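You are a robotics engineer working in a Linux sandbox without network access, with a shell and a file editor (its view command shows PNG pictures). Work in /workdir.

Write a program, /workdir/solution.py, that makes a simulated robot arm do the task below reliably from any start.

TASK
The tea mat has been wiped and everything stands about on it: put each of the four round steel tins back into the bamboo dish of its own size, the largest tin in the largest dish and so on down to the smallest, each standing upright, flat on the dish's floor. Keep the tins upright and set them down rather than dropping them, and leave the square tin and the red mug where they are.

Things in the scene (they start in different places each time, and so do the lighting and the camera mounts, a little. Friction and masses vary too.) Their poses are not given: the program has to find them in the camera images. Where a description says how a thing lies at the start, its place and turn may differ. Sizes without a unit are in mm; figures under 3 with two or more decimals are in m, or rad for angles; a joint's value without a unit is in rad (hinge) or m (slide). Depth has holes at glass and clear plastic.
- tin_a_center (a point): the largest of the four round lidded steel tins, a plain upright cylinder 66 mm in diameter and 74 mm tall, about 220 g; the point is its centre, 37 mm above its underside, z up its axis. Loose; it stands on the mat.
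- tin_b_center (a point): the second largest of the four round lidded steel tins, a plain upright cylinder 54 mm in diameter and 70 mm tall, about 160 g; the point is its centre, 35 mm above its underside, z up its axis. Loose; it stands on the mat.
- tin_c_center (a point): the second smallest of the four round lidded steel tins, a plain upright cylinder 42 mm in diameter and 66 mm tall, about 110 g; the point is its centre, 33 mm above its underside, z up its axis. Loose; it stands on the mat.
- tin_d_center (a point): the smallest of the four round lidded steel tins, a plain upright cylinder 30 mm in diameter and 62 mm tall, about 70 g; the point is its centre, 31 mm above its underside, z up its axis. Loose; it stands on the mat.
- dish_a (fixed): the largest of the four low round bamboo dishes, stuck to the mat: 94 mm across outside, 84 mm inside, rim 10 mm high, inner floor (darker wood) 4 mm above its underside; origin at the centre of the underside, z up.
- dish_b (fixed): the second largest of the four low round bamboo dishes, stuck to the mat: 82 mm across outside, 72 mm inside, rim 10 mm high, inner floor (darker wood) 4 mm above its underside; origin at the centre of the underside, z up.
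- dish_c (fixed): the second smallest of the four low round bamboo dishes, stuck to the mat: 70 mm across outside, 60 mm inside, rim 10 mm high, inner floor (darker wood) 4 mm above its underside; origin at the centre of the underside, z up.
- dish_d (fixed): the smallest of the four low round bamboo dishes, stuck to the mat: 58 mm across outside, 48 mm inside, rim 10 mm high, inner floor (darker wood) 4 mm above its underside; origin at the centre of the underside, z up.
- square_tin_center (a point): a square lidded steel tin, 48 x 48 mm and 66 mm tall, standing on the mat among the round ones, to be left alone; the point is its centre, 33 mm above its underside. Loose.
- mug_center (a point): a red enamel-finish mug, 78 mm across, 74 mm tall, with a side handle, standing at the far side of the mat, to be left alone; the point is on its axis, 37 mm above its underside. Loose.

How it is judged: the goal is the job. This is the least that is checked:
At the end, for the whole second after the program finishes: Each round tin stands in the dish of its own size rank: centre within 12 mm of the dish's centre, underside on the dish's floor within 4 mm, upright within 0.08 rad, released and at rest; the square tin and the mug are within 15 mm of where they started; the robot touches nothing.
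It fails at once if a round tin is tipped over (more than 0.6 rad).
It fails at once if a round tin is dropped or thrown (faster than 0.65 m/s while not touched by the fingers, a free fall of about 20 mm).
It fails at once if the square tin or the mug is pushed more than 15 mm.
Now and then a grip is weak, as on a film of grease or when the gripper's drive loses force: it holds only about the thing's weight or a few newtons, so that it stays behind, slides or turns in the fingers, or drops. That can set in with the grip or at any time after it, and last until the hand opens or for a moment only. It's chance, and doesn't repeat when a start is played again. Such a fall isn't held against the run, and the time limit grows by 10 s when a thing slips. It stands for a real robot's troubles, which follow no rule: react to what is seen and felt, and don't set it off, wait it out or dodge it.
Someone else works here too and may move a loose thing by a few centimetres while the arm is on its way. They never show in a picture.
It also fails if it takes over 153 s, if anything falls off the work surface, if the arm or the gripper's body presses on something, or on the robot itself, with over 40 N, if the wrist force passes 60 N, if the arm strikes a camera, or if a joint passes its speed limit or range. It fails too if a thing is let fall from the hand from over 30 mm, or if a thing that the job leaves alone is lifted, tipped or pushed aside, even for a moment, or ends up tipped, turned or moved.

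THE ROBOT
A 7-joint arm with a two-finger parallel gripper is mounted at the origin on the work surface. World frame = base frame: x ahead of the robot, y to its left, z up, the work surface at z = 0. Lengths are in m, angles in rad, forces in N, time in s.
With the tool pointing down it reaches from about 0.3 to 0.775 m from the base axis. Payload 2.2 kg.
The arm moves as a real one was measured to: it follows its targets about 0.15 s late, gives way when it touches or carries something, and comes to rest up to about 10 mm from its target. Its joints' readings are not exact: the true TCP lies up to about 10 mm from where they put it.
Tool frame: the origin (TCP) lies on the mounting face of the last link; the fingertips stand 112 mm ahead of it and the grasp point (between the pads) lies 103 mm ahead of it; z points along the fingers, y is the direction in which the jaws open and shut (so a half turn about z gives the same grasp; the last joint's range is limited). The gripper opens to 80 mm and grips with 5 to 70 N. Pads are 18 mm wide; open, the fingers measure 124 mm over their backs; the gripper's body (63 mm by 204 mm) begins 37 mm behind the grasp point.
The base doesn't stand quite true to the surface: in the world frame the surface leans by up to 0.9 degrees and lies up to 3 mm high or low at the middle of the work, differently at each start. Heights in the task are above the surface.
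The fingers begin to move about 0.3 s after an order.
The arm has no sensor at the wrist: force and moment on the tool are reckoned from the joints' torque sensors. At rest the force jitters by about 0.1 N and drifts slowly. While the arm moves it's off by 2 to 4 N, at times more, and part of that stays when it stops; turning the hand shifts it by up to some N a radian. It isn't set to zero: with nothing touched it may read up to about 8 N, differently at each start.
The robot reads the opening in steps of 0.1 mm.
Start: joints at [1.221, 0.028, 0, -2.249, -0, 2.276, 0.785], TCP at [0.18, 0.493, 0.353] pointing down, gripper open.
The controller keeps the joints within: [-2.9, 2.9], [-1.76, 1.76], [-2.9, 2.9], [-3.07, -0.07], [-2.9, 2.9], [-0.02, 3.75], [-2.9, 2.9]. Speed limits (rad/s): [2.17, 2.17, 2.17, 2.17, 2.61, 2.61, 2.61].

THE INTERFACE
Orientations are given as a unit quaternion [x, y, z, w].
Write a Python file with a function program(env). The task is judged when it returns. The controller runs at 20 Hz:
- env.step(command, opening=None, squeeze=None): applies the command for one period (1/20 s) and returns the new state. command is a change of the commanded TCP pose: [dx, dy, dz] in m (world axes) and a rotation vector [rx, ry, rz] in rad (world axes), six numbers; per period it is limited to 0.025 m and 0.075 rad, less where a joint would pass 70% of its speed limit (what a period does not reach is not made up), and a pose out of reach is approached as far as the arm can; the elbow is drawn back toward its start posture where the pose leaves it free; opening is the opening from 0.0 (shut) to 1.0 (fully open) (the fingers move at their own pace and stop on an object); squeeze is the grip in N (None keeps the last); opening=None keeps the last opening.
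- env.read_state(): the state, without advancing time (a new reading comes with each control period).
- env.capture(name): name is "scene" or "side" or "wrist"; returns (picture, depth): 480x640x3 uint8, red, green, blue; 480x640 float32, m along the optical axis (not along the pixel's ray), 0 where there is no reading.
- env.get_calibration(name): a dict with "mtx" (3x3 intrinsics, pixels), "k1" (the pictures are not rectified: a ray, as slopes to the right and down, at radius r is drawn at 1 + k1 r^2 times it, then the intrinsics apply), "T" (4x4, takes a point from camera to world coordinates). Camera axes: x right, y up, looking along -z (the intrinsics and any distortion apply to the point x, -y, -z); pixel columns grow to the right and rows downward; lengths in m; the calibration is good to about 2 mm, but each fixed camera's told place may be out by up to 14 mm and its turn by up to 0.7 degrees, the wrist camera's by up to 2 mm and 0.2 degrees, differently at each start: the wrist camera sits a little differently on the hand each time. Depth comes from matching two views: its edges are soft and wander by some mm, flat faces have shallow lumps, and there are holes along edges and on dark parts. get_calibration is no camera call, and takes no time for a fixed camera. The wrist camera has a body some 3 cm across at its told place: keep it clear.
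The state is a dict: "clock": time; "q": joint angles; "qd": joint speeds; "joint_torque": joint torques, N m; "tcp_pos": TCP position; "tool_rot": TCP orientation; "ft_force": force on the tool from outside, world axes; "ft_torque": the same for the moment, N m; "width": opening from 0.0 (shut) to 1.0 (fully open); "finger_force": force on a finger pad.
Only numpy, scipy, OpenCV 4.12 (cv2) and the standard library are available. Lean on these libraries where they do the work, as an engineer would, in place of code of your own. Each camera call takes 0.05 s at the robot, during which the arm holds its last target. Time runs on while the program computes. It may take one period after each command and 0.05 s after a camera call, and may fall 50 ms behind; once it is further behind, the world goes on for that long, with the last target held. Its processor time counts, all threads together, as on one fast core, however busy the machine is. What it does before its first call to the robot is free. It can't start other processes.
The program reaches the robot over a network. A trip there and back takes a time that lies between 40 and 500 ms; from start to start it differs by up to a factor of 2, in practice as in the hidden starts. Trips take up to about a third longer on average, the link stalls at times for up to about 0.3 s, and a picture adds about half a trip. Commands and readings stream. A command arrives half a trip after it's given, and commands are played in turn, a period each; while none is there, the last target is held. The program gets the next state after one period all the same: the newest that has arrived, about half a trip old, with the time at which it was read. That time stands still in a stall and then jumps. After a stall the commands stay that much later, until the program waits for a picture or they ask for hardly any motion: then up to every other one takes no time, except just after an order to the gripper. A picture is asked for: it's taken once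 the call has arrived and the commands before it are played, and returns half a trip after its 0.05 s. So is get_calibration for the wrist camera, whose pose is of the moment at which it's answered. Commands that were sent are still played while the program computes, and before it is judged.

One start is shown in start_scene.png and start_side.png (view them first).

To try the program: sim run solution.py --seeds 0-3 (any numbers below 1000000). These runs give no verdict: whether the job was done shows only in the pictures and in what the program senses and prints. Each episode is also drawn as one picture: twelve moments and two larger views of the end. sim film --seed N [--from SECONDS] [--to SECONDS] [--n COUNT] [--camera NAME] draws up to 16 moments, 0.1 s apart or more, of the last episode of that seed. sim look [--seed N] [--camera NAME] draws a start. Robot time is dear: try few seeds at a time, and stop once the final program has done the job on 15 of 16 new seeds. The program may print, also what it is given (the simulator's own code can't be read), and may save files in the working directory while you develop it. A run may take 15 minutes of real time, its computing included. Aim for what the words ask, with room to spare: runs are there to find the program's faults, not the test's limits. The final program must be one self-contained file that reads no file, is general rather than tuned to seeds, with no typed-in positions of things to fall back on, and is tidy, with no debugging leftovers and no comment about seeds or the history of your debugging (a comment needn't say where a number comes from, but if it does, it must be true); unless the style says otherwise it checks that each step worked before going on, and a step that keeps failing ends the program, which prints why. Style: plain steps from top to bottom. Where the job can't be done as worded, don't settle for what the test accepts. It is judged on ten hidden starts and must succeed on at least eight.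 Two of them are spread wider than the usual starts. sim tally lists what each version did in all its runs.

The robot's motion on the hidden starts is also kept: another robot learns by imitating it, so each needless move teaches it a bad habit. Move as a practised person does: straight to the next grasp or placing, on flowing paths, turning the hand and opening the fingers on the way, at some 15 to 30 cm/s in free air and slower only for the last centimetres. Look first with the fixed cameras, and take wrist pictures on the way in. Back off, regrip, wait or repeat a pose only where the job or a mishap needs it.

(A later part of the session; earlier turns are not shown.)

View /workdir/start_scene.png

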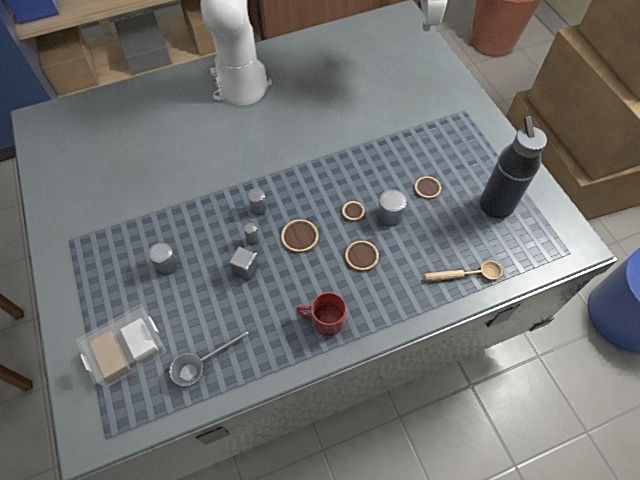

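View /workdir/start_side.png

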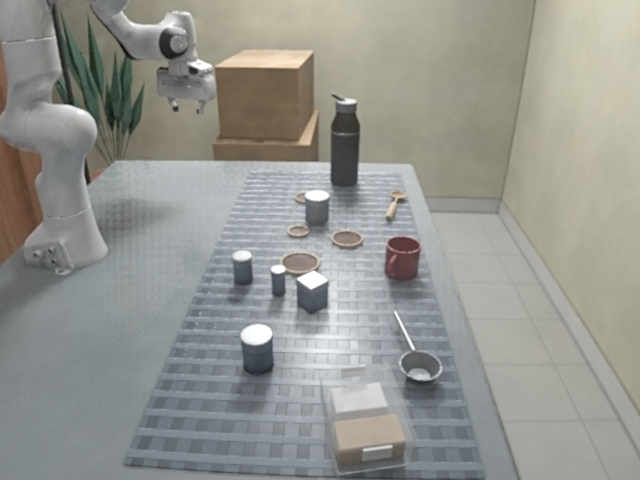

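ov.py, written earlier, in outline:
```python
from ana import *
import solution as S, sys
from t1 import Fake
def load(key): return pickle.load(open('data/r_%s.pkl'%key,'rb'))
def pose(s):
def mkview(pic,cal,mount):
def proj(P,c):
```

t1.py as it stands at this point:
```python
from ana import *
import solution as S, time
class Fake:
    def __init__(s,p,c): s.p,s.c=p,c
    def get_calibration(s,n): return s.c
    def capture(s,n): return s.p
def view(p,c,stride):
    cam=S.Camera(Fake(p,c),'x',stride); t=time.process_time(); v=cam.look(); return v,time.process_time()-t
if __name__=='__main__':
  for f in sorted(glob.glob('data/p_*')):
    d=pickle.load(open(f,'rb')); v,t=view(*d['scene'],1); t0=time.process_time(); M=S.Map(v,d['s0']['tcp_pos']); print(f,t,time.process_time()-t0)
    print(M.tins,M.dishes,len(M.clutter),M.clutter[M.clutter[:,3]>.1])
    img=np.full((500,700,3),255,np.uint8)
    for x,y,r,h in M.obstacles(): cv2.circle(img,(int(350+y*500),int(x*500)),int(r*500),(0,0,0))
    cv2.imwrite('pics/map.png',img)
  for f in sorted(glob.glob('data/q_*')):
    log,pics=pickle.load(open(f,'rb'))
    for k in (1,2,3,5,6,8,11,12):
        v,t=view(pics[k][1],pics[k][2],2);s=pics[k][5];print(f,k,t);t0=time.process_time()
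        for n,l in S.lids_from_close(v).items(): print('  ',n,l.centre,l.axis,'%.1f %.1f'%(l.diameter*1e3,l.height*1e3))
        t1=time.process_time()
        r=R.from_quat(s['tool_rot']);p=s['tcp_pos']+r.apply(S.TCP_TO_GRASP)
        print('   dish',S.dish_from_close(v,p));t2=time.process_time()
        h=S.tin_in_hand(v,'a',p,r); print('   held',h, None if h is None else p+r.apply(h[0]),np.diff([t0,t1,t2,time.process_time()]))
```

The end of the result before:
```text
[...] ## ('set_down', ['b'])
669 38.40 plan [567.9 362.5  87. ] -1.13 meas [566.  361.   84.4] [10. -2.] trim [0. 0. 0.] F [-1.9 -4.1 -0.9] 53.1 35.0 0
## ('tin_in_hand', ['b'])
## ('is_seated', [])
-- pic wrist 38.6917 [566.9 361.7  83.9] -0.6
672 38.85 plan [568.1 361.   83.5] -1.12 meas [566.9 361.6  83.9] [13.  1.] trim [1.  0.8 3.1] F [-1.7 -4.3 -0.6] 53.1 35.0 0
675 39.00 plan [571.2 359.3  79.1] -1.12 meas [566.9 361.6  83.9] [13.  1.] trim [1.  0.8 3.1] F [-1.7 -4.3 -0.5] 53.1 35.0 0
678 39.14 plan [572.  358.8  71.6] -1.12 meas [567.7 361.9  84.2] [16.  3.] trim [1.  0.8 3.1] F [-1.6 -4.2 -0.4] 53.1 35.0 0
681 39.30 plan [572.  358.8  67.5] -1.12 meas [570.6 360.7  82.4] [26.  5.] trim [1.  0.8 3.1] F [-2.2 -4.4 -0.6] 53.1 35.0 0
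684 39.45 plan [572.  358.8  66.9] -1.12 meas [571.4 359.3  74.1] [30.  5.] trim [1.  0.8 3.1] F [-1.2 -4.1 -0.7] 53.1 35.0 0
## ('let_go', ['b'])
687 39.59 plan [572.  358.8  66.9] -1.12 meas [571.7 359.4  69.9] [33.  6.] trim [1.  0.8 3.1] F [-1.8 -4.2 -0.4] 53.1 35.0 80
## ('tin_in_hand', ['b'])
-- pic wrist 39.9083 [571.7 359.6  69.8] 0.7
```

```bash
cd /workdir; cat > plan.py <<'E'
from ov import *
from t1 import view
import copy,os
items=[]
for f in sorted(glob.glob('data/s_*')+glob.glob('data/p_*')):
    d=pickle.load(open(f,'rb')); items.append((f,d['scene'][0],d['scene'][1],d['s0']))
if not os.path.exists('data/extra.pkl'):
    ex=[]
    for k in ('1188186','1156785','1216121','1186357','1187020','1159154'):
        steps,pics,cal,ev,mount=load(k); ex.append((k,pics[0][1],cal['scene'],pics[0][2]))
    pickle.dump(ex,open('data/extra.pkl','wb'))
items+=pickle.load(open('data/extra.pkl','rb'))
class A: pass
tiles=[];allroom=[];allturn=[];allh=[]
for f,p,c,s in items:
    v,t=view(p,c,1); M=S.Map(v,s['tcp_pos']); M.mat=S.Plane(0,0,0); a=A(); a.plan=np.array([.18,.493,.25,1.221,0,0]); txt=''
    img=np.full((300,480,3),255,np.uint8); px=lambda q:(int(240+q[1]*400),int(q[0]*400-70))
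    for x,y,r,h in M.obstacles(): cv2.circle(img,px((x,y)),int(r*400),(0,0,0))
    q=v.points[(v.height>.1)&(v.points[:,0]>.45)]
    for x in q[::3]: cv2.circle(img,px(x),0,(0,0,255))
    for n,xy in M.dishes.items(): cv2.circle(img,px(xy),int(S.DISHES[n]*200),(0,160,255))
    while len(M.placed)<4:
        n=S.next_tin(a,M); parts=S.hand_parts(S.opening_for(n)); h=S.grasp_height(n); txt+=' | '+n
        for stage in (0,1):
            xy=(M.tins,M.dishes)[stage][n]; po=M.obstacles(but=n)
            yaw=S.best_yaw(xy,h+.004*stage,a.plan[3],parts,po); room=S.room_at(xy,h+.004*stage,np.array([yaw]),parts,po)[0]
            if stage==0: g=np.r_[xy,S.LOOK_HEIGHT,yaw,0,0]; P,V=S.route(a.plan,g,S.hand_parts(.08),M.obstacles(),M.mat,S.LOOK_HEIGHT)
            else: g=np.r_[xy,h+S.HOVER_HEIGHT,yaw,0,0]; P,V=S.route(a.plan,g,S.hand_parts(S.TINS[n].diameter,n),po,M.mat,h+S.CARRY_HEIGHT); allh.append(P[:,2].max()-h)
            top=P[1:,2].max()
            txt+=' [%2.0f %5.2f %3.0f%s]'%(min(room*1e3,99),yaw-a.plan[3],top*1e3,'!' if top>.19 and a.plan[2]<.2 else '');allroom.append(room);allturn.append(abs(yaw-a.plan[3]))
            for u,w in zip(P[:-1],P[1:]): cv2.line(img,px(u),px(w),(255,0,0) if stage else (200,200,200))
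            d=np.array([-np.sin(yaw),np.cos(yaw)])*.102; cv2.line(img,px(xy-d),px(xy+d),(0,180,0))
            a.plan=np.r_[xy,h,yaw,0,0]
        M.tins[n]=M.dishes[n]; M.placed.add(n)
    print(f[-11:-4],txt,np.round(M.clutter[M.clutter[:,3]>.1,2]*1e3)); cv2.putText(img,f[-11:-4],(0,12),0,.4,(0,0,0)); tiles.append(img)
print('room',np.percentile(allroom,[0,2,10,50]),'turn',np.percentile(allturn,[50,90,100]),'low carries',np.mean(np.array(allh)<.06))
cv2.imwrite('pics/plan.png',np.vstack([np.hstack(tiles[j:j+4]) for j in range(len(tiles)-12,len(tiles),4)]))
E
OMP_NUM_THREADS=1 python3 plan.py
```

View /workdir/pics/plan.png

```text
1192372  | d [76 -0.29 137] [30 -0.50 152] | b [38 -0.34 137] [30  0.10 152] | a [30 -0.02 137] [24 -0.05 156] | c [24 -0.05 137] [50 -0.23 103] [62.]
1174178  | a [60 -0.23 137] [38 -0.42 156] | d [99 -0.04 137] [68 -0.25 103] | b [74 -0.34 137] [46 -0.06 103] | c [38 -0.12 137] [30  0.18 156] [63.]
1186228  | c [60 -0.30 137] [27 -0.49 103] | b [26  0.14 137] [41 -0.28 103] | a [36 -0.28 137] [65 -0.00 107] | d [41 -0.22 137] [22 -0.20 156] [53.]
1172769  | d [99 -0.22 137] [71 -0.61 152] | b [22 -0.19 137] [25  0.13 152] | a [46 -0.17 137] [74  0.03 107] | c [35 -0.15 137] [46 -0.29 144] [56.]
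1197755  | b [85 -0.22 137] [36 -0.28 103] | a [28  0.14 137] [38 -0.32 113] | d [38 -0.38 137] [27  0.11 144] | c [28 -0.09 137] [30 -0.26 103] [56.]
1182924  | a [47 -0.30 137] [69 -0.58 148] | b [38 -0.10 137] [68 -0.32 103] | d [40  0.14 137] [30  0.07 105] | c [54 -0.05 137] [22 -0.28 156] [61.]
1150776  | b [38 -0.37 137] [25 -0.23 144] | a [35 -0.34 137] [84 -0.28 107] | d [55 -0.25 137] [36  0.24 103] | c [25 -0.80 137] [22  0.30 152] [64.]
1155434  | c [57 -0.40 137] [23  0.13 103] | d [20  0.01 137] [30 -0.33 148] | b [22 -0.29 137] [28 -0.45 152] | a [30 -0.13 137] [41  0.32 156] [66.]
1159870  | d [26 -0.83 249] [25 -0.86 103] | b [43  0.24 137] [48 -0.04 103] | a [46 -0.12 137] [38 -0.01 107] | c [41 -0.00 137] [46  0.22 103] [65.]
1161108  | d [26  0.27 137] [92 -0.87 148] | b [80 -0.24 137] [27 -0.06 103] | c [22 -0.01 137] [34  0.05 152] | a [30  0.04 137] [38 -0.42 156] [71.]
1165097  | d [99 -0.22 137] [34 -0.48 144] | b [38 -0.29 137] [46 -0.00 103] | c [20 -0.08 137] [24 -0.05 152] | a [27 -0.25 137] [70  0.32 156] [60.]
1165655  | c [38 -0.28 137] [54 -0.52 152] | d [22 -0.34 137] [80 -0.17 109] | b [68 -0.19 137] [31  0.29 152] | a [35  0.03 137] [54 -0.12 107] [67.]
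1168451  | b [38 -0.39 137] [62 -0.19 103] | c [36 -0.38 137] [46 -0.23 103] | a [23 -0.71 137] [62  0.05 107] | d [27  0.09 137] [76  0.48 109] [64.]
1168911  | a [26  0.27 137] [62 -0.50 107] | d [28 -0.01 137] [68 -0.29 103] | c [44  0.00 137] [30 -0.35 156] | b [50 -0.33 137] [93 -0.30 103] [70.]
1178192  | a [43 -0.42 137] [29 -0.18 144] | d [25  0.67 137] [23 -1.21 148] | c [28 -0.02 137] [37 -0.22 148] | b [31 -0.03 137] [62  0.34 156] [60.]
1180305  | a [44 -0.27 137] [37 -0.44 107] | c [27 -0.62 137] [52  0.18 148] | d [30  0.08 137] [50  0.07 103] | b [22 -0.14 137] [76 -0.32 103] [64.]
1180601  | d [97 -0.28 137] [90 -0.24 103] | b [38 -0.40 137] [24  0.14 103] | c [22 -0.39 137] [55  0.18 152] | a [48 -0.38 137] [39  0.17 107] [64.]
1181189  | b [95 -0.31 137] [46 -0.49 144] | d [22 -0.32 137] [30 -0.19 103] | a [27  0.49 137] [54 -0.04 148] | c [42 -0.08 137] [45 -0.40 152] [58.]
1182563  | a [26  0.44 137] [24 -0.70 152] | d [29 -0.85 137] [58 -0.26 103] | c [19 -0.65 137] [99  0.49 148] | b [24  0.49 137] [30 -0.04 103] [54.]
1183768  | d [90 -0.28 137] [99 -0.23 103] | c [22  0.08 137] [66 -0.24 152] | b [22 -0.30 137] [38 -0.06 103] | a [53 -0.31 137] [44  0.20 156] [59.]
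1183881  | c [28 -0.29 137] [54 -0.18 103] | d [30 -0.28 137] [57 -0.08 103] | a [56 -0.03 137] [99 -0.29 148] | b [26 -0.57 137] [39  0.13 144] [62.]
1184615  | a [31 -0.46 137] [99 -0.21 107] | d [25 -0.30 137] [46 -0.23 105] | c [24  0.11 137] [26 -0.49 144] | b [38 -0.07 137] [56  0.40 148] [61.]
1184650  | a [85 -0.46 137] [40 -0.33 107] | b [22 -0.17 137] [46 -0.34 144] | c [38 -0.05 137] [70  0.07 103] | d [70  0.15 137] [30 -0.28 144] [64.]
1187705  | a [22 -1.67 137] [39  0.08 156] | c [26  0.39 137] [30 -0.04 103] | d [41  0.10 137] [34 -0.14 103] | b [51 -0.29 137] [23  0.76 144] [57.]
1189150  | c [60 -0.37 248] [38 -0.34 103] | b [30 -0.04 137] [46 -0.36 152] | d [22  0.50 137] [33 -0.33 103] | a [26 -0.23 137] [29  0.25 156] [76.]
1190331  | c [92 -0.32 137] [46 -0.17 103] | a [46 -0.27 137] [62 -0.29 107] | b [68 -0.36 137] [27 -0.02 103] | d [60  0.10 137] [52  0.36 103] [60.]
1191986  | b [23  0.30 137] [48 -0.73 144] | c [48 -0.47 137] [54  0.00 113] | d [38  0.02 137] [31 -0.37 144] | a [26 -0.09 137] [28  0.59 156] [80.]
1193334  | d [27 -0.14 137] [47 -0.81 144] | c [26 -0.24 137] [36 -0.00 148] | b [56 -0.15 137] [30  0.08 113] | a [45  0.04 137] [56  0.28 107] [60.]
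1194258  | a [53 -0.27 137] [46 -0.52 107] | b [30 -1.01 137] [70  0.28 156] | d [36 -0.14 137] [30  0.30 152] | c [22  0.10 137] [22 -0.05 103] [59.]
1197195  | c [22 -0.66 137] [67 -0.02 103] | a [77 -0.13 137] [38 -0.25 148] | b [38 -0.23 137] [38 -0.16 117] | d [49 -0.12 137] [27  0.02 152] [78.]
1199543  | b [21 -1.73 137] [31  0.04 152] | c [22  0.02 137] [71  0.01 103] | d [25  0.35 137] [30  0.13 152] | a [46  0.05 137] [38 -0.15 107] [51.]
1204452  | a [23 -1.15 137] [38 -0.08 152] | c [22  0.09 137] [24 -0.41 148] | b [26  0.06 137] [26 -0.08 148] | d [72 -0.20 137] [28  0.39 148] [57.]
1204965  | c [65 -0.28 137] [92 -0.29 103] | b [27 -0.19 137] [46 -0.41 105] | a [46 -0.18 137] [25  0.09 156] | d [44 -0.09 137] [38  0.01 103] [57.]
1208411  | a [83 -0.38 137] [38 -0.28 107] | b [25 -0.08 137] [22 -0.24 156] | d [22 -0.28 137] [46  0.04 152] | c [38 -0.23 137] [99  0.35 144] [59.]
1211964  | a [97 -0.29 137] [28 -0.38 156] | d [14 -0.45 137] [50  0.12 156] | c [24  0.03 137] [27 -0.14 148] | b [30 -0.16 137] [62  0.15 148] [55.]
1216732  | a [25 -1.42 137] [38  0.18 156] | b [22  0.12 137] [22  0.17 152] | d [22  0.19 137] [25 -0.29 152] | c [84 -0.20 137] [84 -0.27 103] [58.]
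118  | d [38 -0.35 137] [30 -0.53 152] | c [30 -0.29 137] [46 -0.23 103] | b [62  0.04 137] [63  0.14 103] | a [44  0.02 137] [38  0.14 156] [58.]
115  | a [99 -0.27 137] [62 -0.33 107] | d [25 -0.84 137] [46 -0.08 144] | c [22 -0.68 137] [76  0.62 148] | b [24  0.59 137] [ 9 -1.34 271!] [77.]
121  | a [24 -0.68 137] [30 -0.14 107] | b [51 -0.15 137] [96 -0.26 103] | d [38 -0.12 137] [30 -0.19 105] | c [27 -0.26 137] [46  0.32 152] [56.]
118  | d [22 -0.54 137] [99 -0.23 152] | a [46 -0.06 137] [49 -0.29 148] | b [50 -0.29 137] [32  0.00 156] | c [22  0.09 137] [39  0.12 105] [55.]
118  | b [22 -0.97 137] [71 -0.26 152] | c [25  0.20 137] [25 -0.29 152] | d [25 -0.22 137] [30  0.07 152] | a [41  0.13 137] [41  0.21 107] [55.]
115  | d [38 -0.69 137] [66 -0.14 152] | a [31 -0.21 137] [27 -0.05 109] | b [25 -0.81 137] [22  0.42 156] | c [68 -0.12 137] [25 -0.37 144] [55.]
room [0.0093 0.0218 0.022  0.038 ] turn [0.2396 0.5348 1.7296] low carries 0.4226190476190476
```

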